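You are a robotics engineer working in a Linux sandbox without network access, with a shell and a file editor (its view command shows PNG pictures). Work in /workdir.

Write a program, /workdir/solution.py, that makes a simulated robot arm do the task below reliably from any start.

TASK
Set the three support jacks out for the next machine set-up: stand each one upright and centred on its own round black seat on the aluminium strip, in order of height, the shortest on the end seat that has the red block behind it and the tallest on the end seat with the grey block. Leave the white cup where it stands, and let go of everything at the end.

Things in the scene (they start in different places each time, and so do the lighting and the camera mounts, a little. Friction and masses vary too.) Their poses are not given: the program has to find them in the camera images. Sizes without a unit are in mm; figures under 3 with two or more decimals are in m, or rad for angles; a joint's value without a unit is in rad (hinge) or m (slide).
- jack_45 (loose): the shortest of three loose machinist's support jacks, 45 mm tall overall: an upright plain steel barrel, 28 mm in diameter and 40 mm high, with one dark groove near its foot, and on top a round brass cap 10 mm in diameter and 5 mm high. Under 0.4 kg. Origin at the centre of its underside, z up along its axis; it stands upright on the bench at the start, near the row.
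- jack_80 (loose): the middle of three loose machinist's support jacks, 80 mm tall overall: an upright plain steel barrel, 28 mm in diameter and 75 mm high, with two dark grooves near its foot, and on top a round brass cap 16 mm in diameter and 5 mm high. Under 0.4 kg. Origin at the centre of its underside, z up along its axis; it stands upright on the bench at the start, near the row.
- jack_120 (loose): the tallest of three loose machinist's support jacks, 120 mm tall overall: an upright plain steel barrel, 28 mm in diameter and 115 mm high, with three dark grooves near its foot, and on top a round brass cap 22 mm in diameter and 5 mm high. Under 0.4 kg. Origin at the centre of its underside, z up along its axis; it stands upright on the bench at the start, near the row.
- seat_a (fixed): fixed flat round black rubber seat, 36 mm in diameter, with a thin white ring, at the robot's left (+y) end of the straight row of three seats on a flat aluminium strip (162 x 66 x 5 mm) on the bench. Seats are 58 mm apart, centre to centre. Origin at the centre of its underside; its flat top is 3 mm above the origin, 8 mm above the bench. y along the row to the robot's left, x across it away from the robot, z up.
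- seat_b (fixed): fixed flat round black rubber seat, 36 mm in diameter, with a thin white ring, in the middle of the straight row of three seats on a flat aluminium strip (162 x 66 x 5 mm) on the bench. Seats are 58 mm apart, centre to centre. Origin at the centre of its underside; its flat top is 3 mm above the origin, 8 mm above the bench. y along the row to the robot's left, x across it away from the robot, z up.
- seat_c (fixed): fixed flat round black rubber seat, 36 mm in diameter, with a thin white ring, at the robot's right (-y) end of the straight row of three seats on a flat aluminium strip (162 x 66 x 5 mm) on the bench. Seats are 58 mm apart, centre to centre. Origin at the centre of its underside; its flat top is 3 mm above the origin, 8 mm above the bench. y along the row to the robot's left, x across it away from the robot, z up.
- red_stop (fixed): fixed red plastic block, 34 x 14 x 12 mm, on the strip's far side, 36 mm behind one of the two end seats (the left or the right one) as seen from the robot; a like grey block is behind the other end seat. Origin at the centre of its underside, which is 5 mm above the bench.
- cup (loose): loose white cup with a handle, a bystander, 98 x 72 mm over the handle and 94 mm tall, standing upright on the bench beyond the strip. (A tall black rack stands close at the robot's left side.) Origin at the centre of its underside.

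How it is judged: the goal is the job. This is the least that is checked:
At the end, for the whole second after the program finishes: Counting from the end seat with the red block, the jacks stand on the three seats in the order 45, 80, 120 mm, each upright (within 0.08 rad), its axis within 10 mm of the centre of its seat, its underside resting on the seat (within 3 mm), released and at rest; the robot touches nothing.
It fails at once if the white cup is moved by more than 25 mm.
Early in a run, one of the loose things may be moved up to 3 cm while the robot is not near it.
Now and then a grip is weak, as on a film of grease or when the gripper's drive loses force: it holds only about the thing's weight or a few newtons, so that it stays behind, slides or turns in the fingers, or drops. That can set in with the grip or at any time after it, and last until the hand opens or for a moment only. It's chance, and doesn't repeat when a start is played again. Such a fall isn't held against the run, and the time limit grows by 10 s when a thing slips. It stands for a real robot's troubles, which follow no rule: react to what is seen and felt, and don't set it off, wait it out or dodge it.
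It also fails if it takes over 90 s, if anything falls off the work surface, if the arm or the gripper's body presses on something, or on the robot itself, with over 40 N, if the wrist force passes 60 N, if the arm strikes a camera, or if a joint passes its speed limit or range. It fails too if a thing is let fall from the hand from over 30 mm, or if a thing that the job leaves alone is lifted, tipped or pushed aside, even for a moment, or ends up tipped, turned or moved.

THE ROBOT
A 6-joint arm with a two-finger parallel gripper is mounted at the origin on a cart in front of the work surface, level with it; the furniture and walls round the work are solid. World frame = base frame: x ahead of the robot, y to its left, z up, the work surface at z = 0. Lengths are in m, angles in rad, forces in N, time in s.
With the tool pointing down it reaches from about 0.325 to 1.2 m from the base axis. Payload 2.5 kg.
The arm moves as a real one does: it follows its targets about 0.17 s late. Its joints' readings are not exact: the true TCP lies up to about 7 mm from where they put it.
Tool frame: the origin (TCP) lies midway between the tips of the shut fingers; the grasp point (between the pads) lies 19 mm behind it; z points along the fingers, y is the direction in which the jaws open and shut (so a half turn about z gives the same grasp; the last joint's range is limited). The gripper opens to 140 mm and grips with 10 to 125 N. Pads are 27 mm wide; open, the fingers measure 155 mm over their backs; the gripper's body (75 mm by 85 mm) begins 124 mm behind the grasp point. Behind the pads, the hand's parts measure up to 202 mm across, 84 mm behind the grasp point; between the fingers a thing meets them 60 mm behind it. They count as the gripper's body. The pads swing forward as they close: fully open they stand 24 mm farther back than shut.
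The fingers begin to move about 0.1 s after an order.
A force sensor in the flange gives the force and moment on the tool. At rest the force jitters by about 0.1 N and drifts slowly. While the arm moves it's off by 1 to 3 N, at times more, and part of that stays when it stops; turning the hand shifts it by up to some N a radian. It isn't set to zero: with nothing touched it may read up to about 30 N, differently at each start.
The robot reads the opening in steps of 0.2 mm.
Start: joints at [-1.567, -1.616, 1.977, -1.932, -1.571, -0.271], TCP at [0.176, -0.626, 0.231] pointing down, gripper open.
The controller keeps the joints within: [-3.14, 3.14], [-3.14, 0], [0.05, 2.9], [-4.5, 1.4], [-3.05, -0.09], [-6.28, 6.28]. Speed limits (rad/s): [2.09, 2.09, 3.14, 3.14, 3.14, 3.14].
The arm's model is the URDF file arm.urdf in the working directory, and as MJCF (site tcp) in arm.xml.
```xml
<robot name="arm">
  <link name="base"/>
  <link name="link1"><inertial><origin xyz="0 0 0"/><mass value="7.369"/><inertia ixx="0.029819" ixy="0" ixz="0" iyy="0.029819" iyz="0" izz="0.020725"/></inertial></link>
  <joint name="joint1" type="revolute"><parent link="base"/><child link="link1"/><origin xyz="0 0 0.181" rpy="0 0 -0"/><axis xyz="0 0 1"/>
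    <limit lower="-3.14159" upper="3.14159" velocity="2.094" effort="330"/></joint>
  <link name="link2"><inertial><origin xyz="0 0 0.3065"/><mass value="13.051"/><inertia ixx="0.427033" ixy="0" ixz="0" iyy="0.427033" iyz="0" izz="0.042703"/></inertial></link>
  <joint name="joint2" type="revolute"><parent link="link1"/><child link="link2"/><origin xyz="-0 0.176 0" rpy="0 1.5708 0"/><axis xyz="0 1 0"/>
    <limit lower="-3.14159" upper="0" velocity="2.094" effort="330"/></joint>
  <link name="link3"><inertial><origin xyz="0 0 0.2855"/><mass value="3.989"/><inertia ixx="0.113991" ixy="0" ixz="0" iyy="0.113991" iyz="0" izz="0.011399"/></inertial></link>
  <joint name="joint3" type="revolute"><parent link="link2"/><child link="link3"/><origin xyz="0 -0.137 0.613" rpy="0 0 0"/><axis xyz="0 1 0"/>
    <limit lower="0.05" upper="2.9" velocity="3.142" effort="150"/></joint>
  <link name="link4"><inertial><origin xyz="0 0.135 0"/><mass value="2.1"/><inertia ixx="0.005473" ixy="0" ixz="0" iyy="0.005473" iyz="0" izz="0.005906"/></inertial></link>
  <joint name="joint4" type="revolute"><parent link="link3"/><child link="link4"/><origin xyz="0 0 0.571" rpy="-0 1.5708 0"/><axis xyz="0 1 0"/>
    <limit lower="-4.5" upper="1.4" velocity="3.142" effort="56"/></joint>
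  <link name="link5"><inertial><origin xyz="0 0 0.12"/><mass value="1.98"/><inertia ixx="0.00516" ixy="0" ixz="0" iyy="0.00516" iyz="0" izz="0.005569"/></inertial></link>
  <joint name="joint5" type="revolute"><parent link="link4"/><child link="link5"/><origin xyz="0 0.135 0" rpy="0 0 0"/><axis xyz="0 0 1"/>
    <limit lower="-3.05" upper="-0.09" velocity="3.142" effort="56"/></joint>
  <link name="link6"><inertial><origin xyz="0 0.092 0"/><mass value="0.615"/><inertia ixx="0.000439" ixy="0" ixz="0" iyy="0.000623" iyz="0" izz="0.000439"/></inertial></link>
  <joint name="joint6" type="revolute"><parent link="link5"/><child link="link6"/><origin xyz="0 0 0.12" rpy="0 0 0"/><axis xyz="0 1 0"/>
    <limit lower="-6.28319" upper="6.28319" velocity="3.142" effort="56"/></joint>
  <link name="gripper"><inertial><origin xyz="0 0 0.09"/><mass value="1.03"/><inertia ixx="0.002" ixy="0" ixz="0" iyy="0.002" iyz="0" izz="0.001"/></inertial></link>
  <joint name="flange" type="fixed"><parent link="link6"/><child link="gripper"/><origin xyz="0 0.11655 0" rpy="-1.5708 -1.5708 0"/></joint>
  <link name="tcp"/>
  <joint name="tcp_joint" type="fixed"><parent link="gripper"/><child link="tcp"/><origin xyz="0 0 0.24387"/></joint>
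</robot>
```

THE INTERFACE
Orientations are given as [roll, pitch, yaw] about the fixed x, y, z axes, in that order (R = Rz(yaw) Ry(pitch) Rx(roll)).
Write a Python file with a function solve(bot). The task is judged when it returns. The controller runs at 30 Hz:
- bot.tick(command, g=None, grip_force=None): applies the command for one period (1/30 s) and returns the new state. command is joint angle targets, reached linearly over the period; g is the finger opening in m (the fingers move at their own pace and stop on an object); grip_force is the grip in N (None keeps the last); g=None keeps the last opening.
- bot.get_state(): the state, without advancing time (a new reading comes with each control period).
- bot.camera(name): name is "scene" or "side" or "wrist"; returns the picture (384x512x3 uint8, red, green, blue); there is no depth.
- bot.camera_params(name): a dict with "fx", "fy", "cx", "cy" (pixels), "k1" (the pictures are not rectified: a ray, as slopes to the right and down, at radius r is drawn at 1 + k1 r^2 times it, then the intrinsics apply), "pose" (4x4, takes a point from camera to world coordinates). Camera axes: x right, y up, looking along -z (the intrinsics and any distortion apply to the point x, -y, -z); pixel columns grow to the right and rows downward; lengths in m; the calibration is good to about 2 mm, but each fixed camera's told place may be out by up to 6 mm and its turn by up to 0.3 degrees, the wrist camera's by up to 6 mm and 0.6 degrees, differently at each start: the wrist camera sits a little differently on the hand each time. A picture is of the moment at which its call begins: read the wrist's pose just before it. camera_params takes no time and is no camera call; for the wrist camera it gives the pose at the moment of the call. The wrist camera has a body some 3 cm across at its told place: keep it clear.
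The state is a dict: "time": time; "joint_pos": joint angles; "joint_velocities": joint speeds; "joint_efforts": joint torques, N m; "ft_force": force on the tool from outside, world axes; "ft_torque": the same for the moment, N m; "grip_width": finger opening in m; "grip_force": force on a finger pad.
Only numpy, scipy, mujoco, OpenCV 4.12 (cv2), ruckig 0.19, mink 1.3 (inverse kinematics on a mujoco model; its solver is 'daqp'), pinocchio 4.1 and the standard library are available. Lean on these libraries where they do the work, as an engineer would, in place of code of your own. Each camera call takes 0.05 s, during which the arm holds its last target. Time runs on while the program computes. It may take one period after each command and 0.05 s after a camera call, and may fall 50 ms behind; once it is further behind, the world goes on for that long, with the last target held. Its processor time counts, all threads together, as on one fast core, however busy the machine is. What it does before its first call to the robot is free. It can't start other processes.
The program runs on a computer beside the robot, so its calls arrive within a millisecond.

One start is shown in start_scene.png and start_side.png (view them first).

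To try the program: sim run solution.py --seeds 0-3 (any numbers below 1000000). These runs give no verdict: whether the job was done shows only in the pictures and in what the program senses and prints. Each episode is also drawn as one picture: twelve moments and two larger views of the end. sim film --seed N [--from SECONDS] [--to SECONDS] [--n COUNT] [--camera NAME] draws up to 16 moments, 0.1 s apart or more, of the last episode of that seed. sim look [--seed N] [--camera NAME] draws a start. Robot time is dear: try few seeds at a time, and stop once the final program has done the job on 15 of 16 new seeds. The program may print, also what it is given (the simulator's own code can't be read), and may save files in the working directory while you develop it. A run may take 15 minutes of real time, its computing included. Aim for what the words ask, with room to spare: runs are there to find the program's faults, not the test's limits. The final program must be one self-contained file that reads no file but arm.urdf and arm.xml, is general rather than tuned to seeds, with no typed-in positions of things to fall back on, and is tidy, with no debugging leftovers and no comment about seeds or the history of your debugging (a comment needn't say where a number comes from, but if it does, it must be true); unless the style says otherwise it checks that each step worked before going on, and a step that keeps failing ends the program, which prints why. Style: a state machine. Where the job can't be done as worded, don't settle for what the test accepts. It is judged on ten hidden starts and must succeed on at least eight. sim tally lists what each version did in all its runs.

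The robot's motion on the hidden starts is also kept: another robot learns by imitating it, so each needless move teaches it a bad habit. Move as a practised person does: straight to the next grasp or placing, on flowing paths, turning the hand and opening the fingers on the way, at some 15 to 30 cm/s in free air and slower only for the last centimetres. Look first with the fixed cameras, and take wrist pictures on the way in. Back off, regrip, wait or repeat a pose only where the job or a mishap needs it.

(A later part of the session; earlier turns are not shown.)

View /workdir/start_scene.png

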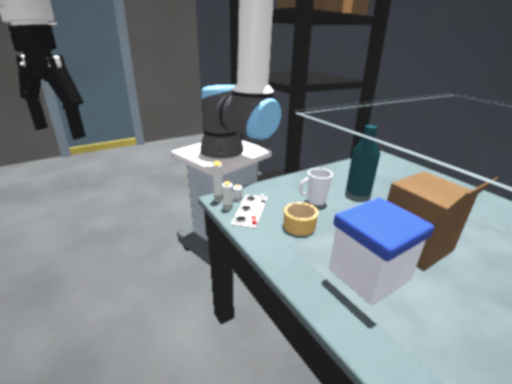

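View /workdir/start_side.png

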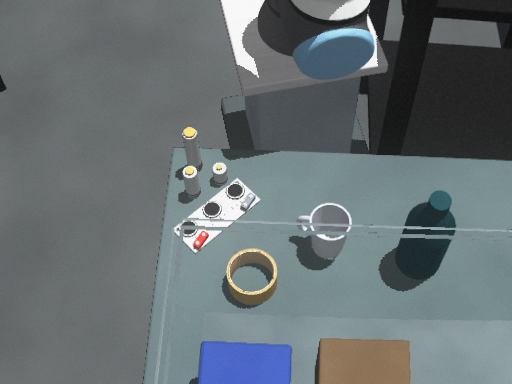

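```bash
cd /workdir; cat > solution.py <<'E'
"""Stand three support jacks on their seats, in order of height.

With the tool pointing straight down, the upper arm leans back into the rack at the robot's
left. The hand therefore leans in from the right, jaws level and camera on top, and takes each
jack from the side. Jacks are carried just clear of the seats, round one another where possible.

A hand pose is [x, y, z, azimuth, lean, roll]: the grasp point, the compass direction from it
to the wrist, the tool's angle from the vertical, and its turn about its own axis.
"""
import itertools
from dataclasses import dataclass
from enum import Enum, auto
from functools import cache

import cv2
import mink
import mujoco
import numpy as np
import ruckig
from scipy.interpolate import BSpline, CubicSpline
from scipy.optimize import least_squares
from scipy.spatial.transform import Rotation

cv2.setNumThreads(1)

# Things. Jacks are numbered 0, 1, 2 from the shortest, seats 0, 1, 2 from the red block.
JACKS = range(3)
NAMES = ("jack_45", "jack_80", "jack_120")
JACK_HEIGHT = (0.045, 0.080, 0.120)
JACK_RADIUS = 0.014
CAP_RADIUS = (0.005, 0.008, 0.011)
CAP_HEIGHT = 0.005
SEAT_PITCH = 0.058
SEAT_TOP = 0.008
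SEAT_DISC = 0.014                   # radius of the black disc inside the white ring
BLOCK_OFFSET = 0.036
BLOCK_TOP = 0.017

# Hand.
GRASP_DEPTH = 0.019                 # grasp point behind the TCP
PAD_HALF_WIDTH = 0.0135
PAD_THICKNESS = 0.0075
OPEN_SETBACK = 0.024                # finger tips behind the TCP when fully open
OPENING = 0.048
GRIP_FORCE = 40.0
LEAN = np.radians(60)
AZIMUTHS = np.radians(np.arange(-140, -84, 5))      # these keep the upper arm off the rack
GRASP_HEIGHTS = ((0.032,), (0.053, 0.068), (0.080, 0.105))

# Motion.
DT = 1 / 30
LEAD = 0.085                        # targets run this far ahead, against the arm's lag
FREE_SPEED = 0.28
CARRY_SPEED = 0.18
CONTACT_SPEED = 0.04
ACCELERATION = 0.6
METRIC = np.array([1, 1, 1, 0.15, 0.12, 0.12])      # path length per unit of each pose entry
CARRY_HEIGHT = SEAT_TOP + 0.007
CLEARANCE = 0.009
UP = np.array([0, 0, 1.0, 0, 0, 0])

# Checks.
SEATED_WITHIN = 0.005
BUMP_FORCE = 15.0
MAX_TRIES = 5
TIME_LIMIT = 85.0


class Failure(Exception):
    """The job cannot go on."""


def unit(angle):
    return np.stack([np.cos(angle), np.sin(angle)], axis=-1)


def tool_axes(poses):
    """Tool-to-world rotation matrices of hand poses."""
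    (ca, sa), (cl, sl), (cr, sr) = (np.moveaxis(unit(poses[..., i]), -1, 0) for i in (3, 4, 5))
    top = np.stack([-ca * cl, -sa * cl, sl], axis=-1)
    across = np.stack([-sa, ca, np.zeros_like(sa)], axis=-1)
    along = np.stack([-ca * sl, -sa * sl, -cl], axis=-1)
    cr, sr = cr[..., None], sr[..., None]
    return np.stack([cr * top + sr * across, cr * across - sr * top, along], axis=-1)


def hand_pose(point, azimuth):
    return np.r_[point, azimuth, LEAN, 0.0]


# ---------------------------------------------------------------------------- perception

class Picture:
    """An image, the told camera model, and how the filter's state corrects the camera pose."""

    def __init__(self, image, params, pose_jacobian):
        self.image = image
        self.told = np.asarray(params["pose"]) @ np.diag([1.0, -1.0, -1.0, 1.0])
        self.focal = np.array([params["fx"], params["fy"]])
        self.centre = np.array([params["cx"], params["cy"]])
        self.k1 = params["k1"]
        self.pose_jacobian = pose_jacobian
        self.rotation, self.origin = self.told[:3, :3], self.told[:3, 3]

    def correct(self, state):
        twist = self.pose_jacobian @ state
        self.origin = self.told[:3, 3] + self.told[:3, :3] @ twist[:3]
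        self.rotation = self.told[:3, :3] @ cv2.Rodrigues(twist[3:])[0]

    def _pixels(self, local):
        slopes = local[..., :2] / local[..., 2:]
        bend = 1 + self.k1 * np.sum(slopes ** 2, axis=-1, keepdims=True)
        return self.centre + self.focal * slopes * bend

    def project(self, points):
        return self._pixels((points - self.origin) @ self.rotation)

    def jacobians(self, point):
        """Derivatives of a point's pixel by the filter's state and by the point."""
        local = (point - self.origin) @ self.rotation
        by_local = (self._pixels(local + 1e-5 * np.eye(3)) - self._pixels(local)).T / 1e-5
        by_twist = by_local @ np.hstack([-np.eye(3), np.cross(np.eye(3), local)])
        return by_twist @ self.pose_jacobian, by_local @ self.rotation.T

    def on_level(self, pixel, z):
        """The point at height z that is seen at a pixel."""
        slopes = cv2.undistortPoints(((pixel - self.centre) / self.focal).reshape(1, 1, 2),
                                     np.eye(3), np.array([self.k1, 0, 0, 0])).ravel()
        ray = self.rotation @ np.r_[slopes, 1.0]
        return self.origin + ray * (z - self.origin[2]) / ray[2]

    def brightness(self, pixels):
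        """Grey values at a two-dimensional array of pixel positions."""
        colours = cv2.remap(self.image, pixels.astype(np.float32), None, cv2.INTER_LINEAR)
        return colours.mean(axis=-1)


@dataclass(eq=False)
class Blob:
    pixel: np.ndarray
    area: float


def find_blobs(mask, strength, least_strength):
    """Patches of a mask whose mean colour strength is high enough."""
    count, labels, stats, centres = cv2.connectedComponentsWithStats(mask.astype(np.uint8))
    areas = stats[:, cv2.CC_STAT_AREA]
    means = np.bincount(labels[mask], strength[mask], count) / np.maximum(areas, 1)
    return [Blob(centres[i], float(areas[i])) for i in range(1, count)
            if areas[i] >= 10 and means[i] >= least_strength]


def brass_blobs(image):
    red, green, blue = cv2.split(image.astype(np.float32))
    yellowness = (np.minimum(red, green) - blue) / np.maximum(red, 80)
    return find_blobs(yellowness > 0.22, yellowness, 0.33)


def red_blobs(image):
    red, green, blue = cv2.split(image.astype(np.float32))
    redness = (red - np.maximum(green, blue)) / np.maximum(red, 80)
    return find_blobs(redness > 0.45, redness, 0.55)


def cap_area(picture, jack, centre):
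    """Pixel area of a jack's cap, upright and in full view."""
    ring = CAP_RADIUS[jack] * unit(np.linspace(0, 2 * np.pi, 24, endpoint=False))
    rims = [np.c_[ring, np.full(len(ring), z)] for z in (-CAP_HEIGHT / 2, CAP_HEIGHT / 2)]
    outline = picture.project(centre + np.vstack(rims)).astype(np.float32)
    return cv2.contourArea(cv2.convexHull(outline))


def dark_to_light(profiles, offsets):
    """Where each brightness profile first leaves the dark; NaN for those without such an edge."""
    dark, light = np.percentile(profiles[:, 0], 25), np.percentile(profiles.max(axis=1), 60)
    level = (dark + light) / 2
    first = np.argmax(profiles > level, axis=1)
    rows = np.arange(len(profiles))
    before, after = profiles[rows, first - 1], profiles[rows, first]
    edges = offsets[first] - (offsets[1] - offsets[0]) * (after - level) / (after - before + 1e-9)
    good = (first > 0) & (profiles[:, 0] < (dark + level) / 2) & (light > 2 * dark + 15)
    return np.where(good, edges, np.nan)


def find_seat(picture, guess):
    """Centre of the black disc near a guess and the share of its edge that shows, or None."""
    spokes = unit(np.linspace(0, 2 * np.pi, 36, endpoint=False))
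    radii = np.arange(0.005, 0.021, 0.0005)
    centre = guess[:2]
    for _ in range(2):
        points = centre + spokes[:, None] * radii[:, None]
        points = np.dstack([points, np.full(points.shape[:2], SEAT_TOP)])
        edges = dark_to_light(picture.brightness(picture.project(points)), radii)
        rim = (centre + spokes * edges[:, None])[np.isfinite(edges)]
        if len(rim) < 20:
            return None
        fit = least_squares(lambda c: 1e3 * (np.linalg.norm(rim - c, axis=1) - SEAT_DISC), centre,
                            loss="cauchy", f_scale=0.5, x_scale=1e-3, max_nfev=6)
        centre = fit.x
    share = np.sum(np.abs(fit.fun) < 1.0) / len(spokes)
    return (np.r_[centre, SEAT_TOP], share) if share > 0.6 else None


class World:
    """Kalman filter over the row, the jacks, and the errors of the joints and camera mounts."""

    JOINTS, ROW = slice(0, 6), slice(18, 21)
    MOUNT = {"wrist": slice(6, 12), "side": slice(12, 18)}
    FOOT = [slice(21 + 3 * jack, 24 + 3 * jack) for jack in JACKS]

    def __init__(self):
        spread = ([0.002] * 6 + [0.003] * 3 + [0.005] * 3 + [0.003] * 3 + [0.0025] * 3
                  + [0.02, 0.02, 0.2] + [0.0] * 9)
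        self.state = np.zeros(len(spread))
        self.covariance = np.diag(np.square(spread))
        self.red_end = 0            # +1 if the red block is at the row's left end, -1 if right
        self.found = set()

    def foot(self, jack):
        return self.state[self.FOOT[jack]].copy()

    def feet(self):
        return {jack: self.foot(jack) for jack in sorted(self.found)}

    def cap(self, jack):
        return self.foot(jack) + [0, 0, JACK_HEIGHT[jack] - CAP_HEIGHT / 2]

    def row_point(self, seat, behind, z):
        x, y, yaw = self.state[self.ROW]
        left = self.red_end * (1 - seat) * SEAT_PITCH
        return np.r_[[x, y] + behind * unit(yaw) + left * unit(yaw + np.pi / 2), z]

    def seat(self, seat):
        return self.row_point(seat, 0.0, SEAT_TOP)

    def blocks(self):
        """The red and the grey block, as short posts (x, y, top, radius)."""
        return [np.r_[self.row_point(seat + along, BLOCK_OFFSET, BLOCK_TOP), 0.009]
                for seat in (0, 2) for along in (-0.2, 0.0, 0.2)]

    def seated(self, jack):
        return (jack in self.found
                and np.linalg.norm(self.foot(jack) - self.seat(jack)) < SEATED_WITHIN)

    def put(self, jack, foot, spread, height_spread=0.0):
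        """Start a jack's estimate afresh."""
        where = self.FOOT[jack]
        self.state[where] = foot
        self.covariance[where, :] = self.covariance[:, where] = 0
        self.covariance[where, where] = np.diag(np.square([spread, spread, height_spread]))
        self.found.add(jack)

    def picture(self, name, image, params, arm):
        jacobian = np.zeros((6, len(self.state)))
        jacobian[:, self.MOUNT[name]] = np.eye(6)
        picture = Picture(image, params, jacobian)
        if name == "wrist":
            linear, angular = arm.jacobian(picture.origin)
            jacobian[:, self.JOINTS] = np.vstack([picture.rotation.T @ linear,
                                                  picture.rotation.T @ angular])
            self.covariance[self.JOINTS, self.JOINTS] += 0.0003 ** 2 * np.eye(6)
        picture.correct(self.state)
        return picture

    def _update(self, picture, error, jacobian, noise):
        """Take in a pixel measurement, unless it is too far from what was expected."""
        spread = jacobian @ self.covariance @ jacobian.T + noise ** 2 * np.eye(len(error))
        if error @ np.linalg.solve(spread, error) > 12 + 2 * len(error):
            return False
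        gain = np.linalg.solve(spread, jacobian @ self.covariance).T
        self.state += gain @ error
        self.covariance -= gain @ spread @ gain.T
        picture.correct(self.state)
        return True

    def see_fingers(self, picture, arm):
        """Find the wrist camera's place on the hand from the outline of the wide-open pads."""
        tcp, axes = arm.tcp()
        inner, outer, top = arm.state["grip_width"] / 2, PAD_THICKNESS, PAD_HALF_WIDTH
        # Points (x, y beyond the pad's face, distance behind its tip), the direction of the
        # edge they lie on and a direction into the pad.
        outline = [((top, y, 0), (0, 1, 0), (-1, 0, 0)) for y in (0.002, 0.005)]
        outline += [((top, outer, back), (0, 0, 1), (-1, 0, 0)) for back in (0.008, 0.02, 0.03)]
        tip = [((x, 0, 0), (1, 0, 0), (0, 0, 1)) for x in (0.009, 0.002, -0.006)]
        # Behind the other pad's tip stands the dark leg of the bench, so only one tip is used.
        marks = [(side, *mark) for side in (-1, 1) for mark in outline]
        marks += [(1, *mark) for mark in tip]
        sides, spots, tangents, inwards = (np.array(column) for column in zip(*marks))
        mirror = np.c_[np.ones(len(sides)), sides, -np.ones(len(sides))]
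        points = tcp + ((spots + [0, inner, OPEN_SETBACK]) * mirror) @ axes.T
        tangents, inwards = (1e-3 * (v * mirror) @ axes.T for v in (tangents, inwards))

        # The pads move with the camera, whatever the joints' errors.
        picture.pose_jacobian[:, self.JOINTS] = 0
        pixels = picture.project(points)
        normals = (picture.project(points + tangents) - pixels) @ [[0, 1], [-1, 0]]
        normals *= -np.sign(np.sum(normals * (picture.project(points + inwards) - pixels),
                                   axis=1, keepdims=True))
        normals /= np.linalg.norm(normals, axis=1, keepdims=True)
        shifts = np.array(list(itertools.product(np.arange(-16, 17, 2.0), repeat=2)))[:, None]
        contrast = (picture.brightness(pixels + shifts + 2 * normals)
                    - picture.brightness(pixels + shifts - 2 * normals))
        start = pixels + shifts[np.argmax(contrast.sum(axis=1))]
        offsets = np.arange(-5, 5, 0.5)
        profiles = picture.brightness(start[:, None] + normals[:, None] * offsets[:, None])
        edges = start + normals * dark_to_light(profiles, offsets)[:, None]
        used = 0
        for point, normal, edge in zip(points, normals, edges):
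            if np.isfinite(edge[0]):
                used += self._update(picture, normal[None] @ (edge - picture.project(point)),
                                     normal[None] @ picture.jacobians(point)[0], 0.7)
        return used >= 0.6 * len(points)

    def find_row(self, picture):
        """Find the red block, then the row of three black discs in front of it."""
        spots = np.vstack([0.007 * unit(np.arange(8) * np.pi / 4),
                           0.020 * unit(np.arange(8) * np.pi / 4)])
        best = (40.0, None)
        for blob in sorted(red_blobs(picture.image), key=lambda b: -b.area)[:3]:
            block = picture.on_level(blob.pixel, BLOCK_TOP - 0.003)[:2]
            yaws = np.arctan2(block[1], block[0]) + np.radians(np.arange(-90, 90, 1.5))
            for end in (1, -1):
                steps = -end * SEAT_PITCH * unit(yaws + np.pi / 2)
                seats = ((block - BLOCK_OFFSET * unit(yaws))[:, None]
                         + steps[:, None] * np.arange(3)[:, None])
                points = (seats[:, :, None] + spots).reshape(len(yaws), -1, 2)
                points = np.dstack([points, np.full(points.shape[:2], SEAT_TOP)])
                grey = picture.brightness(picture.project(points)).reshape(len(yaws), 3, 2, -1)
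                scores = (grey[:, :, 1] - grey[:, :, 0]).mean(axis=(1, 2))
                i = np.argmax(scores)
                if scores[i] > best[0]:
                    best = (scores[i], (end, np.r_[seats[i, 1], yaws[i]]))
        if best[1] is None:
            return False
        self.red_end, self.state[self.ROW] = best[1]
        return self.see_seats(picture) > 0

    def see_seats(self, picture):
        used = 0
        for seat in range(3):
            point = self.seat(seat)
            if any(np.linalg.norm(foot - point) < 0.025 for foot in self.feet().values()):
                continue
            if sighting := find_seat(picture, point):
                centre, share = sighting
                jacobian, by_point = picture.jacobians(point)
                dx, dy = point[:2] - self.state[self.ROW][:2]
                jacobian[:, self.ROW] = by_point[:, :2] @ [[1, 0, -dy], [0, 1, dx]]
                error = picture.project(centre) - picture.project(point)
                used += self._update(picture, error, jacobian, 0.4 / share ** 2)
        return used

    def _see_cap(self, picture, jack, blob):
        cap = self.cap(jack)
        fullness = blob.area / cap_area(picture, jack, cap)
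        if not 0.68 < fullness < 1.3:
            return False
        jacobian, by_point = picture.jacobians(cap)
        jacobian[:, self.FOOT[jack]] = by_point
        noise = 0.4 + 0.4 * abs(1 - fullness) * np.sqrt(blob.area)
        return self._update(picture, blob.pixel - picture.project(cap), jacobian, noise)

    def see_jacks(self, picture, search=0.05):
        """Update the jacks from their caps. Returns those seen and those found somewhere new."""
        blobs = brass_blobs(picture.image)
        seen, moved = set(), set()
        for jack in sorted(self.found, reverse=True):
            expected = picture.project(self.cap(jack))
            blob = min(blobs, key=lambda b: np.linalg.norm(b.pixel - expected), default=None)
            if blob and self._see_cap(picture, jack, blob):
                seen.add(jack)
                blobs.remove(blob)
        for jack in sorted(set(JACKS) - seen, reverse=True):
            if jack in self.found:
                near, reach = self.foot(jack), search
            else:
                near, reach = np.r_[self.seat(1)[:2], 0.0], 0.2
            rise = JACK_HEIGHT[jack] - CAP_HEIGHT / 2
            others = [picture.project(self.cap(other)) for other in self.found - seen - {jack}]
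            options = []
            for blob in blobs:
                cap = picture.on_level(blob.pixel, near[2] + rise)
                misfit = abs(np.log(blob.area / cap_area(picture, jack, cap)))
                if (misfit < 0.3 and np.linalg.norm(cap[:2] - near[:2]) < reach
                        and all(np.linalg.norm(blob.pixel - other) > 8 for other in others)):
                    options.append((misfit, blob, cap))
            if options:
                _, blob, cap = min(options, key=lambda option: option[0])
                height_spread = np.sqrt(np.diag(self.covariance)[self.FOOT[jack]][2])
                self.put(jack, cap - [0, 0, rise], 0.03, height_spread)
                self._see_cap(picture, jack, blob)
                blobs.remove(blob)
                seen.add(jack)
                moved.add(jack)
        return seen, moved


# ---------------------------------------------------------------------------- planning

def jack_posts(feet):
    """Standing jacks as posts (x, y, top, radius)."""
    return [np.r_[foot[:2], foot[2] + JACK_HEIGHT[jack], JACK_RADIUS]
            for jack, foot in feet.items()]


def hand_clearance(poses, posts, opening):
    """Least gap between the hand (pads, links and body, as boxes) and some posts."""
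    if not posts:
        return np.ones(poses.shape[:-1])
    balls = np.array([(x, y, z) for x, y, top, _ in posts
                      for z in np.arange(top - 0.009, 0.01, -0.012)], np.float32)
    axes = tool_axes(poses).reshape(-1, 3, 3).astype(np.float32)
    origins = np.einsum("ni,nij->nj", poses[..., :3].reshape(-1, 3).astype(np.float32), axes)
    x, y, z = (axes[:, :, i] @ balls.T - origins[:, i, None] for i in range(3))
    x, y, back = np.abs(x), np.abs(y), GRASP_DEPTH - z
    face = opening / 2
    nearest = np.inf
    for half_x, y0, y1, back0, back1 in ((PAD_HALF_WIDTH, face, face + PAD_THICKNESS, 0, 0.065),
                                         (0.018, 0, face + 0.008, 0.065, 0.14),
                                         (PAD_HALF_WIDTH, 0, face + 0.031, 0.068, 0.14),
                                         (PAD_HALF_WIDTH, 0, 0.068, 0.11, 0.18),
                                         (0.038, 0, 0.045, 0.14, 0.3)):
        nearest = np.minimum(nearest, np.maximum(x - half_x, 0) ** 2 + (y - y.clip(y0, y1)) ** 2
                             + (back - back.clip(back0, back1)) ** 2)
    return np.sqrt(nearest.min(axis=1)).reshape(poses.shape[:-1]) - JACK_RADIUS


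def load_clearance(feet, posts):
    """Least gap between a carried jack and some posts, beside them or above them."""
    posts = np.array(posts)
    beside = np.linalg.norm(feet[..., None, :2] - posts[:, :2], axis=-1) - posts[:, 3]
    return np.maximum(beside - JACK_RADIUS, feet[..., None, 2] - posts[:, 2]).min(axis=-1)


def crowding(gaps):
    """Cost, in metres of detour, of the gaps along each path."""
    shortfall = np.maximum(CLEARANCE - gaps, 0) / CLEARANCE
    return 0.5 * shortfall.max(axis=-1) ** 2 + 0.5 * shortfall.mean(axis=-1)


@cache
def spline_basis(points, samples):
    knots = np.r_[0, 0, 0, np.linspace(0, 1, points - 2), 1, 1, 1]
    return BSpline.design_matrix(np.linspace(0, 1, samples), knots, 3).toarray()


def curve(control, samples):
    return spline_basis(control.shape[-2], samples) @ control


def length(paths):
    return np.linalg.norm(np.diff(paths, axis=-2) * METRIC, axis=-1).sum(axis=-1)


def way_out(pose, slope, distance):
    """The step that draws the hand back from a pose, rising at a slope."""
    return distance * np.r_[np.cos(slope) * unit(pose[3]), np.sin(slope), 0, 0, 0]


def ways_out(pose):
    return [way_out(pose, slope, distance) for slope in np.radians([25, 55, 85])
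            for distance in (0.05, 0.08, 0.12)]


def best_curve(controls, feet):
    """The shortest of some curves that keeps the open hand clear of the jacks, and its gap."""
    controls = np.array(controls)
    paths = curve(controls, 24)
    gaps = hand_clearance(paths, jack_posts(feet), OPENING)
    best = np.argmin(length(paths) + crowding(gaps))
    return controls[best], gaps[best].min()


def plan_reach(start, velocity, goal, feet):
    """Control points of the open hand's way to a grasp."""
    far = np.linalg.norm(goal[:3] - start[:3]) > 0.25
    if np.any(velocity):
        exits = [velocity * 0.2]
    elif far:
        exits = [(goal - start) * [0.3, 0.3, 0.1, 0.45, 0.45, 0.45]]
    else:
        exits = ways_out(start)
    entries = [way for way in ways_out(goal) if not far or np.linalg.norm(way) > 0.1]
    return best_curve([[start, start + out / 2, start + out, goal + way, goal + way / 2, goal]
                       for out in exits for way in entries], feet)


def plan_withdrawal(start, feet):
    ways = [way for way in ways_out(start) if np.linalg.norm(way) > 0.06]
    return best_curve([start + np.linspace(0, 1, 4)[:, None] * way for way in ways], feet)[0]


def plan_carry(pick, place, grasp_height, others, blocks):
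    """Control points and cost of a jack's way to its seat: low and round the others, or over."""
    posts = jack_posts(others)
    span = place - pick
    aside = np.r_[unit(np.arctan2(span[1], span[0]) + np.pi / 2), 0, 0, 0, 0]
    swerves = np.arange(-0.06, 0.061, 0.02)
    levels = [post[2] + 0.012 for post in posts]
    if len(others) < 2:
        levels = [max(levels + [JACK_HEIGHT[0] + 0.012])]
        shapes = [(levels[0], 0, 0)]
    else:
        shapes = [(level, 0, 0) for level in levels]
        shapes += [(CARRY_HEIGHT, a, b) for a in swerves for b in swerves]
    level, first, second = np.array(shapes).T[..., None]
    rise, fall = ((level + grasp_height - end[2]) * UP for end in (pick, place))
    controls = np.stack(np.broadcast_arrays(
        pick, pick + 0.6 * rise, pick + rise,
        pick + rise + 0.28 * span * (1 - UP) + first * aside,
        place + fall - 0.28 * span * (1 - UP) + second * aside,
        place + fall, place + 0.6 * fall, place), axis=1)
    paths = curve(controls, 28)
    costs = (length(paths) + 3 * (level[:, 0] - CARRY_HEIGHT)
             + crowding(load_clearance(paths[..., :3] - [0, 0, grasp_height], posts + blocks)))
    few = np.argsort(costs)[:8]
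    costs = costs[few] + crowding(hand_clearance(paths[few], posts, 2 * JACK_RADIUS))
    return controls[few[np.argmin(costs)]], costs.min()


@dataclass
class Transfer:
    jack: int
    grasp_height: float
    pick_azimuth: float
    place_azimuth: float
    cost: float


def azimuth_costs(point, others):
    """How cramped each azimuth is for the open hand at a point and just behind it."""
    poses = np.array([hand_pose(point, azimuth) for azimuth in AZIMUTHS])
    poses = np.repeat(poses[:, None], 3, axis=1)
    poses[..., :3] -= np.array([0, 0.02, 0.04])[:, None] * tool_axes(poses)[..., 2]
    gaps = hand_clearance(poses, jack_posts(others), OPENING)
    return (2 * crowding(gaps) + 3 * np.maximum(2 * CLEARANCE - gaps.min(axis=1), 0)
            + 0.03 * (AZIMUTHS - AZIMUTHS.mean()) ** 2)


def plan_transfer(jack, feet, seat, blocks):
    others = {other: foot for other, foot in feet.items() if other != jack}
    turns = 0.03 * np.abs(AZIMUTHS[:, None] - AZIMUTHS)
    options = []
    for rank, height in enumerate(GRASP_HEIGHTS[jack]):
        pick, place = feet[jack] + [0, 0, height], seat + [0, 0, height]
        costs = azimuth_costs(pick, others)[:, None] + azimuth_costs(place, others) + turns
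        azimuths = AZIMUTHS[list(np.unravel_index(np.argmin(costs), costs.shape))]
        _, carry = plan_carry(hand_pose(pick, azimuths[0]), hand_pose(place, azimuths[1]),
                              height, others, blocks)
        options.append(Transfer(jack, height, *azimuths, costs.min() + carry + 0.03 * rank))
    return min(options, key=lambda option: option.cost)


def plan_next(world, waiting):
    """The first transfer of the best order in which to move the waiting jacks."""
    blocks = world.blocks()

    @cache
    def transfer(done, jack):
        feet = world.feet() | {other: world.seat(other) for other in done}
        return plan_transfer(jack, feet, world.seat(jack), blocks)

    orders = [[transfer(frozenset(order[:i]), jack) for i, jack in enumerate(order)]
              for order in itertools.permutations(waiting)]
    return min(orders, key=lambda order: sum(step.cost for step in order))[0]


def schedule(control, top_speed, start_speed):
    """A curve's poses at each control period: slow at the ends and in tight bends."""
    path = curve(control, 90)
    steps = np.diff(path, axis=0) * METRIC
    sizes = np.linalg.norm(steps, axis=1)
    travelled = np.r_[0, np.cumsum(sizes)]
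    bends = np.linalg.norm(np.diff(steps / sizes[:, None], axis=0), axis=1) / sizes[1:]
    limits = np.r_[max(start_speed, CONTACT_SPEED),
                   np.sqrt(1.5 * ACCELERATION / (bends + 1e-9)).clip(CONTACT_SPEED, top_speed),
                   CONTACT_SPEED]
    apart = np.abs(travelled[:, None] - travelled)
    speeds = np.sqrt(limits ** 2 + 2 * ACCELERATION * apart).min(axis=1)
    clock = np.r_[0, np.cumsum(2 * sizes / (speeds[1:] + speeds[:-1]))]

    # Ruckig eases the clock in and out, so that the motion starts and ends without a jolt.
    request, easing = ruckig.InputParameter(1), ruckig.Trajectory(1)
    request.current_position, request.target_position = [0.0], [clock[-1]]
    request.current_velocity = [1.0 if start_speed else 0.0]
    request.max_velocity, request.max_acceleration, request.max_jerk = [1.0], [8.0], [120.0]
    ruckig.Ruckig(1).calculate(request, easing)
    times = [easing.at_time(t)[0][0] for t in np.arange(DT, easing.duration + DT, DT)]
    return CubicSpline(clock, path)(np.minimum(times, clock[-1]))


# ---------------------------------------------------------------------------- motion

class Arm:
    """Streams hand poses to the robot, plus a smoothly varying position trim."""

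    def __init__(self, bot):
        self.bot = bot
        self.model = mujoco.MjModel.from_xml_path("arm.xml")
        self.commanded = mink.Configuration(self.model)
        self.measured = mink.Configuration(self.model)
        self.task = mink.FrameTask("tcp", "site", position_cost=1.0, orientation_cost=1.0)
        self.trimmer = ruckig.Ruckig(3, DT)
        self.trim, self.trim_step = ruckig.InputParameter(3), ruckig.OutputParameter(3)
        self.trim.max_velocity = [0.08] * 3
        self.trim.max_acceleration = [0.5] * 3
        self.trim.max_jerk = [8.0] * 3
        self.opening = None
        self._read(bot.get_state())
        self.commanded.update(self.state["joint_pos"])

        tcp, axes = self.tcp()
        upright = np.r_[tcp - GRASP_DEPTH * axes[:, 2], AZIMUTHS.mean(), 0.0, 0.0]
        roll = Rotation.from_matrix(tool_axes(upright).T @ axes).as_rotvec()[2]
        self.pose = np.r_[upright[:5], roll]
        self.velocity = np.zeros(6)

    def _read(self, state):
        self.state = state
        self.measured.update(np.asarray(state["joint_pos"]))

    def refresh(self):
        self._read(self.bot.get_state())

    def tcp(self):
        site = self.measured.data.site("tcp")
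        return site.xpos.copy(), site.xmat.reshape(3, 3).copy()

    def grasp_point(self):
        tcp, axes = self.tcp()
        return tcp - GRASP_DEPTH * axes[:, 2]

    def jacobian(self, point):
        linear, angular = np.zeros((2, 3, 6))
        mujoco.mj_jac(self.model, self.measured.data, linear, angular, point,
                      self.model.body("gripper").id)
        return linear, angular

    def pitch_moment(self):
        """Moment about the jaws' axis: it grows with a load and falls when that is supported."""
        return -self.tcp()[1][:, 1] @ self.state["ft_torque"]

    def rebase(self, trim):
        """Move all of the trim but the given part into the pose, leaving the target as it is."""
        self.pose[:3] += np.array(self.trim.current_position) - trim
        self.trim.current_position = self.trim.target_position = list(trim)

    def step(self, pose):
        self.velocity = (pose - self.pose) / DT
        self.pose = pose.copy()
        self.trimmer.update(self.trim, self.trim_step)
        self.trim_step.pass_to_input(self.trim)
        target = pose + LEAD * self.velocity
        axes = tool_axes(target)
        tcp = target[:3] + self.trim.current_position + GRASP_DEPTH * axes[:, 2]
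        self.task.set_target(mink.SE3.from_rotation_and_translation(mink.SO3.from_matrix(axes), tcp))
        for _ in range(2):
            change = mink.solve_ik(self.commanded, [self.task], 1.0, "daqp", damping=1e-9)
            self.commanded.integrate_inplace(change, 1.0)
        self._read(self.bot.tick(self.commanded.q, self.opening, GRIP_FORCE))

    def hold(self):
        self.step(self.pose)

    def wait_until(self, done, timeout):
        for _ in range(round(timeout / DT)):
            if done():
                return True
            self.hold()
        return done()

    def halt(self):
        """Stop where the hand is now, which is short of its target."""
        self.trim.target_position = self.trim.current_position
        self.pose[:3] = self.grasp_point() - self.trim.current_position
        self.hold()

    def poses(self, control, top_speed):
        """Poses along a curve, each with the distance that is left after it."""
        poses = schedule(control, top_speed, np.linalg.norm(self.velocity * METRIC))
        steps = np.linalg.norm(np.diff(poses[:, :3], axis=0), axis=1)
        return zip(poses, np.r_[np.cumsum(steps[::-1])[::-1], 0.0])


# ---------------------------------------------------------------------------- the job

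class State(Enum):
    SURVEY = auto()
    CHOOSE = auto()
    REACH = auto()
    GRIP = auto()
    CARRY = auto()
    SET_DOWN = auto()
    RELEASE = auto()
    BACK_OFF = auto()
    DONE = auto()


class Job:
    """The state machine: each state is the method of that name, and returns the next state."""

    def __init__(self, bot):
        self.bot = bot
        self.arm = Arm(bot)
        self.world = World()
        self.transfer = None
        self.tries = [0, 0, 0]
        self.empty_moment = 0.0     # pitch moment before the jack is lifted
        self.cap_pixel = None       # where the wrist camera sees the cap of the held jack
        self.foot_in_hand = None    # the held jack's foot from the grasp point, in tool axes
        self.mishap = False

    def run(self):
        state = State.SURVEY
        while state is not State.DONE:
            if self.arm.state["time"] > TIME_LIMIT:
                raise Failure("out of time")
            state = getattr(self, state.name.lower())()

    def report(self, text):
        print(f"{self.arm.state['time']:5.1f} s  {text}")

    def picture(self, name):
        self.arm.refresh()
        params = self.bot.camera_params(name)
        return self.world.picture(name, self.bot.camera(name), params, self.arm)

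    def look(self, *names, search=0.05):
        """Update the world from some cameras. Returns the jacks seen and those that moved."""
        seen, moved = set(), set()
        for name in names:
            picture = self.picture(name)
            now_seen, now_moved = self.world.see_jacks(picture, search)
            self.world.see_seats(picture)
            seen |= now_seen
            moved |= now_moved
        return seen, moved

    def joint_error(self):
        """How far the grasp point is from where the joints' readings put it."""
        return self.arm.jacobian(self.arm.grasp_point())[0] @ self.world.state[World.JOINTS]

    def here(self):
        """The pose from which the next curve starts."""
        self.arm.rebase(-self.joint_error())
        return self.arm.pose.copy()

    def aim(self, shift):
        """Shift the end of the present curve."""
        self.arm.trim.target_position = list(shift - self.joint_error())

    def grasp_pose(self):
        plan = self.transfer
        return hand_pose(self.world.foot(plan.jack) + [0, 0, plan.grasp_height], plan.pick_azimuth)

    def load(self):
        return self.arm.pitch_moment() - self.empty_moment

    def survey(self):
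        for _ in range(MAX_TRIES):
            picture = self.picture("side")
            if self.world.find_row(picture) and self.world.see_jacks(picture)[0]:
                break
        else:
            raise Failure("the side camera does not show the seats and the jacks")
        if not any(self.world.see_fingers(self.picture("wrist"), self.arm)
                   for _ in range(MAX_TRIES)):
            raise Failure("the wrist camera does not show the fingers")
        self.arm.opening = OPENING
        return State.CHOOSE

    def choose(self):
        waiting = [jack for jack in sorted(self.world.found) if not self.world.seated(jack)]
        if not waiting:
            return State.BACK_OFF
        self.transfer = plan_next(self.world, waiting)
        return State.REACH

    def reach(self):
        arm, jack = self.arm, self.transfer.jack
        goal = self.grasp_pose()
        control, gap = plan_reach(self.here(), arm.velocity, goal, self.world.feet())
        if gap < 0:
            raise Failure(f"there is no room for the hand to reach {NAMES[jack]}")
        looks = [(0.22, ("side",)), (0.13, ("side", "wrist")), (0.055, ("wrist",))]
        if np.linalg.norm(goal[:3] - control[0, :3]) < 0.2:
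            looks = looks[2:]
        force = arm.state["ft_force"]
        for pose, left in arm.poses(control, FREE_SPEED):
            arm.step(pose)
            if np.linalg.norm(arm.state["ft_force"] - force) > BUMP_FORCE:
                return self.abandon("the hand met something on its way")
            if looks and left < looks[0][0]:
                _, moved = self.look(*looks.pop(0)[1])
                if moved:
                    self.report(f"{', '.join(NAMES[j] for j in moved)} found in a new place")
                    return State.CHOOSE
                self.aim((self.grasp_pose() - goal)[:3])
        return State.GRIP

    def abandon(self, reason):
        """Give up this try at the present jack."""
        jack = self.transfer.jack
        self.report(f"{NAMES[jack]}: {reason}")
        self.tries[jack] += 1
        if self.tries[jack] >= MAX_TRIES:
            raise Failure(f"{NAMES[jack]} could not be set on its seat: {reason}")
        self.mishap = True
        self.arm.halt()
        return State.RELEASE

    def grip(self):
        arm, world, jack = self.arm, self.world, self.transfer.jack
        arm.hold()
        arm.opening = 0.0
        arm.hold()
        self.look("side")
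        self.empty_moment = arm.pitch_moment()
        arm.wait_until(lambda: arm.state["grip_force"] > 0.5 * GRIP_FORCE, 0.6)
        if abs(arm.state["grip_width"] - 2 * JACK_RADIUS) > 0.004:
            return self.abandon("the fingers did not close on the barrel")

        world.put(jack, world.foot(jack), 0.002)
        picture = self.picture("wrist")
        world.see_jacks(picture)
        self.cap_pixel = self.held_cap(picture, picture.project(world.cap(jack)))
        self.foot_in_hand = (world.foot(jack) - self.here()[:3]) @ tool_axes(arm.pose)
        return State.CARRY

    @staticmethod
    def held_cap(picture, expected):
        return min((blob.pixel for blob in brass_blobs(picture.image)),
                   key=lambda pixel: np.linalg.norm(pixel - expected), default=np.zeros(2))

    def carry(self):
        arm, world, plan = self.arm, self.world, self.transfer
        place = hand_pose(world.seat(plan.jack), plan.place_azimuth)
        place[:3] -= tool_axes(place) @ self.foot_in_hand
        others = {jack: foot for jack, foot in world.feet().items() if jack != plan.jack}
        control, _ = plan_carry(self.here(), place, plan.grasp_height, others, world.blocks())
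        for pose, left in arm.poses(control, CARRY_SPEED):
            arm.step(pose)
        return State.SET_DOWN

    def set_down(self):
        arm = self.arm
        for _ in range(3):
            arm.hold()
        for _ in range(15):
            if self.load() < 0.1:
                break
            arm.step(arm.pose - 0.01 * DT * UP)
        arm.hold()
        self.world.put(self.transfer.jack, self.world.seat(self.transfer.jack), 0.003)
        return State.RELEASE

    def release(self):
        arm = self.arm
        arm.opening = OPENING
        if not arm.wait_until(lambda: arm.state["grip_width"] > OPENING - 0.008, 1.5):
            raise Failure("the fingers do not open")
        self.look("wrist")
        return State.BACK_OFF if self.mishap else State.CHOOSE

    def back_off(self):
        arm, world = self.arm, self.world
        for pose, _ in arm.poses(plan_withdrawal(self.here(), world.feet()), FREE_SPEED):
            arm.step(pose)
        arm.hold()
        seen, _ = self.look("side", "wrist")
        self.mishap = False
        if len(seen) < 3:
            raise Failure("a jack is missing")
        return State.DONE if all(world.seated(jack) for jack in JACKS) else State.CHOOSE


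def solve(bot):
    job = Job(bot)
    try:
        job.run()
        job.report("all three jacks stand on their seats")
    except Failure as failure:
        job.report(f"stopped: {failure}")
E
cat > off1.py <<'E'
import pickle,glob,time,numpy as np,cv2,solution as S
np.set_printoptions(precision=1,suppress=True,linewidth=220)
class Bot:
    def get_state(s): return s.p['s']
    def camera_params(s,n): return s.p['p']
    def camera(s,n): return s.p['im']
for f in sorted(glob.glob('data/ex3*')):
    L,P=pickle.load(open(f,'rb'));b=Bot();b.p=P[0];j=S.Job(b);w=j.world
    ou=w._update
    def up(pic,e,J,n):
        r=ou(pic,e,J,n);log.append((e.round(1).tolist(),round(n,1),'' if r else 'REJ'));return r
    w._update=up;log=[]
    t=time.process_time();pic=j.picture('side');print(w.find_row(pic),w.see_jacks(pic),w.red_end,log,time.process_time()-t)
    b.p=P[2];log=[];print(w.see_fingers(j.picture('wrist'),j.arm),[l[0][0] for l in log],w.state[6:12]*1e3)
    for p in [P[9]]+P[6:9]+P[10:]:
        b.p=p;log=[];t=time.process_time();r=j.look(p['n']);t=time.process_time()-t
        print(p['tag'],p['n'],r,int(t*1e3),'ms',log)
        print('      ',w.state[18:]*1e3,'je',j.joint_error()*1e3)
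    print(w.state[:18]*1e3)
E
python off1.py
```

```text
True ({1, 2}, {1, 2}) 1 [([0.2, -1.4], np.float64(0.5), ''), ([-0.2, -0.3], np.float64(0.4), ''), ([-0.0, -0.0], np.float64(0.9), ''), ([-0.0, -0.0], np.float64(1.0), '')] 0.018661164999999924
True [0.7, 0.3, 0.7, 0.1, -0.1, 0.3, 0.0, 1.0, 0.1, 0.1, -0.9, -0.3, -0.5] [ 0.1  0.6  2.1 -0.7 -0.8 -0.1]
h0 side ({1, 2}, set()) 11 ms [([-0.0, -0.0], np.float64(0.9), ''), ([-0.1, -0.1], np.float64(1.1), ''), ([-0.0, 0.0], np.float64(0.5), ''), ([0.0, -0.0], np.float64(0.4), '')]
       [ 424.3 -272.   546.7    0.     0.     0.   366.  -247.1   -0.   381.8 -300.6   -0. ] je [0. 0. 0.]
mv wrist (set(), set()) 8 ms [([-0.1, 1.9], np.float64(0.9), ''), ([0.4, -0.4], np.float64(0.4), '')]
       [ 422.4 -273.   548.6    0.     0.     0.   364.1 -248.1   -0.   380.  -301.6   -0. ] je [ 0.1  0.2 -0. ]
mv wrist (set(), set()) 6 ms [([0.3, 0.7], np.float64(0.4), '')]
       [ 422.5 -273.8  547.3    0.     0.     0.   364.2 -248.8   -0.   380.  -302.3   -0. ] je [ 0.1  0.4 -0.1]
mv wrist (set(), set()) 6 ms [([0.3, 0.4], np.float64(0.4), '')]
       [ 422.5 -274.1  547.1    0.     0.     0.   364.2 -249.1   -0.   380.1 -302.6   -0. ] je [ 0.   0.5 -0.1]
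h0 wrist (set(), set()) 5 ms [([0.0, 0.1], np.float64(0.4), '')]
       [ 422.5 -274.1  547.1    0.     0.     0.   364.2 -249.1   -0.   380.1 -302.6   -0. ] je [ 0.1  0.6 -0.1]
h1 side ({1, 2}, set()) 11 ms [([0.0, -0.1], np.float64(0.8), ''), ([-0.0, 0.0], np.float64(1.0), ''), ([-0.0, 0.0], np.float64(0.5), ''), ([0.0, -0.0], np.float64(0.4), '')]
       [ 422.5 -274.1  547.     0.     0.     0.   364.2 -249.2   -0.   380.  -302.6   -0. ] je [ 0.1  0.6 -0.1]
h1 wrist (set(), set()) 6 ms [([-0.2, 0.2], np.float64(0.7), '')]
       [ 422.5 -274.1  547.     0.     0.     0.   364.2 -249.2   -0.   380.  -302.6   -0. ] je [ 0.1  0.6 -0.1]
h2 side ({1, 2}, set()) 11 ms [([0.0, -0.0], np.float64(0.8), ''), ([0.0, 0.1], np.float64(1.0), ''), ([-0.0, 0.0], np.float64(0.5), ''), ([0.0, -0.0], np.float64(0.4), '')]
       [ 422.5 -274.1  546.9    0.     0.     0.   364.2 -249.2   -0.   380.  -302.6   -0. ] je [-0.   0.6 -0.1]
h2 wrist ({1, 2}, set()) 8 ms [([-0.0, -1.5], np.float64(1.6), ''), ([-0.9, -0.3], np.float64(1.3), ''), ([-0.1, -0.2], np.float64(1.0), ''), ([0.5, -0.5], np.float64(0.4), '')]
       [ 422.2 -273.3  547.6    0.     0.     0.   363.6 -248.3   -0.   379.7 -301.7   -0. ] je [-0.3  1.  -0.7]
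mv wrist ({1, 2}, set()) 8 ms [([0.0, -0.7], np.float64(1.5), ''), ([-0.5, -0.1], np.float64(1.3), ''), ([-0.4, 0.0], np.float64(1.0), ''), ([0.1, -0.1], np.float64(0.4), '')]
       [ 422.1 -273.3  548.2    0.     0.     0.   363.4 -248.2   -0.   379.7 -301.7   -0. ] je [-0.3  1.  -0.9]
mv wrist (set(), set()) 8 ms [([-0.1, 0.0], np.float64(0.4), '')]
       [ 422.1 -273.3  548.     0.     0.     0.   363.4 -248.2   -0.   379.7 -301.7   -0. ] je [-0.2  1.2 -0.9]
h3 side ({1, 2}, set()) 11 ms [([-0.1, -0.1], np.float64(0.8), ''), ([-0.1, 0.2], np.float64(1.0), ''), ([0.0, 0.0], np.float64(0.5), ''), ([0.0, -0.0], np.float64(0.4), '')]
       [ 422.1 -273.3  547.9    0.     0.     0.   363.4 -248.2   -0.   379.6 -301.7   -0. ] je [-0.1  1.2 -0.9]
h3 wrist ({1, 2}, set()) 7 ms [([-0.3, -0.4], np.float64(1.6), ''), ([-0.5, 0.3], np.float64(1.5), ''), ([0.1, 0.1], np.float64(0.4), '')]
       [ 422.  -273.3  547.6    0.     0.     0.   363.3 -248.2   -0.   379.5 -301.6   -0. ] je [-0.1  1.3 -1. ]
h4 side ({1, 2}, set()) 13 ms [([-0.1, 0.0], np.float64(0.8), ''), ([-0.0, 0.2], np.float64(1.0), ''), ([0.0, 0.0], np.float64(0.5), ''), ([0.0, -0.0], np.float64(0.4), '')]
       [ 421.9 -273.3  547.6    0.     0.     0.   363.3 -248.2   -0.   379.5 -301.6   -0. ] je [-0.2  1.1 -0.9]
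h4 wrist ({0}, {0}) 3 ms [([-0.0, 0.0], np.float64(1.4), '')]
       [ 421.9 -273.3  547.6  300.2 -287.3   -0.   363.3 -248.2   -0.   379.5 -301.6   -0. ] je [-0.2  1.1 -0.9]
[ 0.1  1.6  1.4  0.1 -0.7  0.3 -0.3  1.   2.5  1.7  1.9  0.4 -0.5 -0.8 -0.1  0.7 -0.7  0.1]
True ({1, 2}, {1, 2}) 1 [([0.3, -1.1], np.float64(0.4), ''), ([-0.5, -0.6], np.float64(0.6), ''), ([-0.0, -0.0], np.float64(1.0), ''), ([-0.0, -0.0], np.float64(1.0), '')] 0.018388983999999997
True [-0.9, -1.0, 0.1, 0.2, 1.0, 0.3, 1.6, 0.3, 0.1, -1.9, -0.7, -0.7] [-1.2 -0.3  3.5 -0.6 -2.4  1.1]
h0 side ({1, 2}, set()) 14 ms [([0.0, 0.0], np.float64(1.0), ''), ([-0.0, 0.0], np.float64(1.0), ''), ([-0.0, 0.0], np.float64(0.4), ''), ([-0.0, -0.1], np.float64(0.6), '')]
       [ 429.7 -263.8  522.3    0.     0.     0.   325.4 -281.9   -0.   382.  -292.9   -0. ] je [0. 0. 0.]
mv wrist ({1, 2}, set()) 11 ms [([2.9, 3.6], np.float64(1.1), ''), ([0.4, 2.2], np.float64(1.4), ''), ([0.7, 0.5], np.float64(0.7), ''), ([0.5, -0.5], np.float64(0.4), '')]
       [ 426.  -269.3  524.4    0.     0.     0.   320.9 -287.3   -0.   378.4 -298.    -0. ] je [ 0.4  1.  -0.4]
mv wrist ({1, 2}, set()) 10 ms [([0.3, 0.6], np.float64(1.4), ''), ([-0.0, 1.2], np.float64(1.4), ''), ([0.5, 0.8], np.float64(0.4), '')]
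       [ 426.  -270.4  522.9    0.     0.     0.   320.7 -288.4   -0.   378.3 -299.    -0. ] je [ 0.3  1.4 -0.4]
mv wrist ({1, 2}, set()) 6 ms [([0.1, 0.0], np.float64(1.4), ''), ([-0.2, 0.5], np.float64(1.4), ''), ([0.2, 0.3], np.float64(0.4), '')]
       [ 426.  -270.7  522.6    0.     0.     0.   320.6 -288.7   -0.   378.3 -299.1   -0. ] je [ 0.3  1.5 -0.4]
h0 wrist ({1, 2}, set()) 6 ms [([0.1, 0.1], np.float64(1.4), ''), ([-0.1, 0.3], np.float64(1.4), ''), ([0.1, 0.2], np.float64(0.4), '')]
       [ 426.  -270.8  522.5    0.     0.     0.   320.6 -288.7   -0.   378.3 -299.2   -0. ] je [ 0.3  1.6 -0.4]
h1 side ({1, 2}, set()) 11 ms [([-0.3, -0.0], np.float64(1.0), ''), ([0.1, 0.4], np.float64(1.0), ''), ([0.0, -0.0], np.float64(0.4), ''), ([0.1, -0.1], np.float64(0.6), '')]
       [ 425.8 -270.8  522.6    0.     0.     0.   320.6 -288.7   -0.   378.2 -299.3   -0. ] je [ 0.3  1.6 -0.4]
h1 wrist ({1}, set()) 9 ms [([-0.2, 0.2], np.float64(1.4), ''), ([-0.8, 0.7], np.float64(0.4), ''), ([0.1, 0.1], np.float64(0.7), '')]
       [ 425.5 -271.   531.8    0.     0.     0.   320.5 -289.    -0.   378.  -299.6   -0. ] je [ 0.4  1.9 -0.7]
h2 side ({1, 2}, set()) 13 ms [([-0.3, -0.2], np.float64(1.0), ''), ([-0.1, 0.2], np.float64(1.0), ''), ([0.1, 0.1], np.float64(0.4), ''), ([-0.0, -0.1], np.float64(0.6), '')]
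       [ 425.5 -271.   531.     0.     0.     0.   320.5 -289.    -0.   377.9 -299.6   -0. ] je [ 0.   2.  -0.7]
h2 wrist ({1, 2}, set()) 12 ms [([0.1, -1.1], np.float64(1.5), ''), ([-0.2, -0.5], np.float64(1.5), ''), ([-0.2, -0.1], np.float64(1.1), ''), ([-0.0, -0.3], np.float64(0.6), ''), ([0.3, -0.3], np.float64(0.4), '')]
       [ 425.3 -270.4  531.9    0.     0.     0.   320.3 -288.5   -0.   377.8 -299.2   -0. ] je [-0.2  2.2 -1.1]
mv wrist ({1, 2}, set()) 10 ms [([-0.1, -0.6], np.float64(1.6), ''), ([-0.4, -0.4], np.float64(1.5), ''), ([-0.2, -0.0], np.float64(1.1), ''), ([-0.2, -0.1], np.float64(0.5), ''), ([0.2, -0.1], np.float64(0.4), '')]
       [ 425.1 -270.5  532.6    0.     0.     0.   320.1 -288.6   -0.   377.6 -299.2   -0. ] je [-0.2  2.2 -1.3]
mv wrist ({1, 2}, set()) 10 ms [([-0.2, -0.3], np.float64(1.5), ''), ([-0.5, 0.0], np.float64(1.6), ''), ([-0.5, 0.2], np.float64(0.7), ''), ([0.0, 0.1], np.float64(1.0), ''), ([0.0, 0.1], np.float64(0.4), '')]
       [ 425.  -270.5  532.9    0.     0.     0.   320.  -288.5   -0.   377.6 -299.2   -0. ] je [ 0.1  2.5 -1.4]
h3 side ({1, 2}, set()) 12 ms [([-0.2, -0.2], np.float64(1.0), ''), ([-0.1, 0.1], np.float64(1.0), ''), ([0.1, 0.1], np.float64(0.4), ''), ([-0.1, -0.1], np.float64(0.6), '')]
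       [ 424.9 -270.5  532.3    0.     0.     0.   320.  -288.6   -0.   377.5 -299.3   -0. ] je [ 0.1  2.5 -1.5]
h3 wrist ({1, 2}, set()) 12 ms [([-0.2, -0.2], np.float64(1.6), ''), ([-0.4, 0.1], np.float64(1.6), ''), ([-0.3, 0.3], np.float64(0.6), ''), ([0.2, 0.1], np.float64(1.1), ''), ([0.2, 0.1], np.float64(0.4), '')]
       [ 424.7 -270.5  532.6    0.     0.     0.   319.9 -288.6   -0.   377.4 -299.4   -0. ] je [ 0.1  2.7 -1.6]
h4 side ({1, 2}, set()) 10 ms [([-0.2, -0.2], np.float64(0.9), ''), ([-0.1, 0.1], np.float64(0.9), ''), ([0.1, 0.1], np.float64(0.4), ''), ([0.0, -0.1], np.float64(0.5), '')]
       [ 424.7 -270.5  532.2    0.     0.     0.   319.9 -288.6   -0.   377.3 -299.4   -0. ] je [-0.1  2.3 -1.5]
h4 wrist ({2}, set()) 7 ms [([1.1, 0.6], np.float64(1.8), ''), ([0.3, 0.2], np.float64(0.4), '')]
       [ 424.8 -270.5  531.5    0.     0.     0.   320.  -288.6   -0.   377.4 -299.5   -0. ] je [-0.1  2.4 -1.6]
[ 0.6  2.8  2.9  1.  -0.5  0.6 -1.5  0.   4.4  1.6  0.8  3.  -3.1 -1.1  0.4  1.6 -3.3 -0.3]
True ({1, 2}, {1, 2}) -1 [([-0.1, -1.2], np.float64(0.4), ''), ([-0.1, 0.1], np.float64(0.4), ''), ([-0.0, -0.0], np.float64(0.8), ''), ([-0.0, -0.0], np.float64(0.8), '')] 0.01640586299999991
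True [-3.9, -0.1, -2.1, 0.2, -0.3, -1.0, -0.2, -2.0, -0.2, 0.0, -1.6, -0.6, -0.8] [-0.8 -2.9 -1.4  0.1 -1.7 -4.7]
h0 side ({1, 2}, {1}) 11 ms [([-0.0, -0.0], np.float64(0.8), ''), ([15.7, 2.0], np.float64(1.0), 'REJ'), ([-0.0, -0.0], np.float64(1.0), ''), ([0.1, -0.1], np.float64(0.4), ''), ([-0.1, 0.1], np.float64(0.4), '')]
       [ 432.2 -265.7  503.3    0.     0.     0.   394.1 -270.5   -0.   333.1 -281.1   -0. ] je [0. 0. 0.]
mv wrist (set(), set()) 2 ms []
       [ 432.2 -265.7  503.3    0.     0.     0.   394.1 -270.5   -0.   333.1 -281.1   -0. ] je [0. 0. 0.]
mv wrist (set(), set()) 3 ms []
       [ 432.2 -265.7  503.3    0.     0.     0.   394.1 -270.5   -0.   333.1 -281.1   -0. ] je [0. 0. 0.]
mv wrist (set(), set()) 3 ms []
       [ 432.2 -265.7  503.3    0.     0.     0.   394.1 -270.5   -0.   333.1 -281.1   -0. ] je [0. 0. 0.]
h0 wrist (set(), set()) 2 ms []
       [ 432.2 -265.7  503.3    0.     0.     0.   394.1 -270.5   -0.   333.1 -281.1   -0. ] je [0. 0. 0.]
h1 side ({1, 2}, set()) 9 ms [([0.0, 0.0], np.float64(0.8), ''), ([0.0, -0.0], np.float64(1.0), ''), ([0.1, -0.1], np.float64(0.4), ''), ([-0.1, 0.1], np.float64(0.4), '')]
       [ 432.  -265.7  503.3    0.     0.     0.   393.9 -270.5   -0.   333.  -281.    -0. ] je [0. 0. 0.]
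h1 wrist (set(), set()) 3 ms []
       [ 432.  -265.7  503.3    0.     0.     0.   393.9 -270.5   -0.   333.  -281.    -0. ] je [0. 0. 0.]
h2 side ({1, 2}, set()) 9 ms [([-0.0, -0.0], np.float64(0.8), ''), ([0.0, -0.0], np.float64(1.0), ''), ([0.1, -0.1], np.float64(0.4), ''), ([-0.1, 0.1], np.float64(0.4), '')]
       [ 431.9 -265.6  503.2    0.     0.     0.   393.8 -270.5   -0.   332.8 -281.    -0. ] je [0. 0. 0.]
h2 wrist (set(), set()) 2 ms []
       [ 431.9 -265.6  503.2    0.     0.     0.   393.8 -270.5   -0.   332.8 -281.    -0. ] je [0. 0. 0.]
mv wrist (set(), set()) 3 ms []
       [ 431.9 -265.6  503.2    0.     0.     0.   393.8 -270.5   -0.   332.8 -281.    -0. ] je [0. 0. 0.]
mv wrist (set(), set()) 2 ms []
       [ 431.9 -265.6  503.2    0.     0.     0.   393.8 -270.5   -0.   332.8 -281.    -0. ] je [0. 0. 0.]
h3 side ({1, 2}, set()) 9 ms [([0.0, 0.0], np.float64(0.8), ''), ([0.0, -0.1], np.float64(1.0), ''), ([0.1, -0.1], np.float64(0.4), ''), ([-0.1, 0.1], np.float64(0.4), '')]
       [ 431.7 -265.6  503.2    0.     0.     0.   393.6 -270.4   -0.   332.7 -281.    -0. ] je [0. 0. 0.]
h3 wrist (set(), set()) 2 ms []
       [ 431.7 -265.6  503.2    0.     0.     0.   393.6 -270.4   -0.   332.7 -281.    -0. ] je [0. 0. 0.]
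h4 side ({1, 2}, set()) 9 ms [([-0.0, -0.0], np.float64(0.8), ''), ([-0.0, 0.0], np.float64(1.0), ''), ([0.1, -0.1], np.float64(0.4), ''), ([-0.1, 0.1], np.float64(0.4), '')]
       [ 431.6 -265.6  503.1    0.     0.     0.   393.5 -270.4   -0.   332.6 -281.    -0. ] je [0. 0. 0.]
h4 wrist (set(), set()) 4 ms []
       [ 431.6 -265.6  503.1    0.     0.     0.   393.5 -270.4   -0.   332.6 -281.    -0. ] je [0. 0. 0.]
[ 0.   0.   0.   0.   0.   0.  -0.8 -2.9 -1.4  0.1 -1.7 -4.7  0.  -0.2 -0.6  0.3  0.1 -0. ]
```

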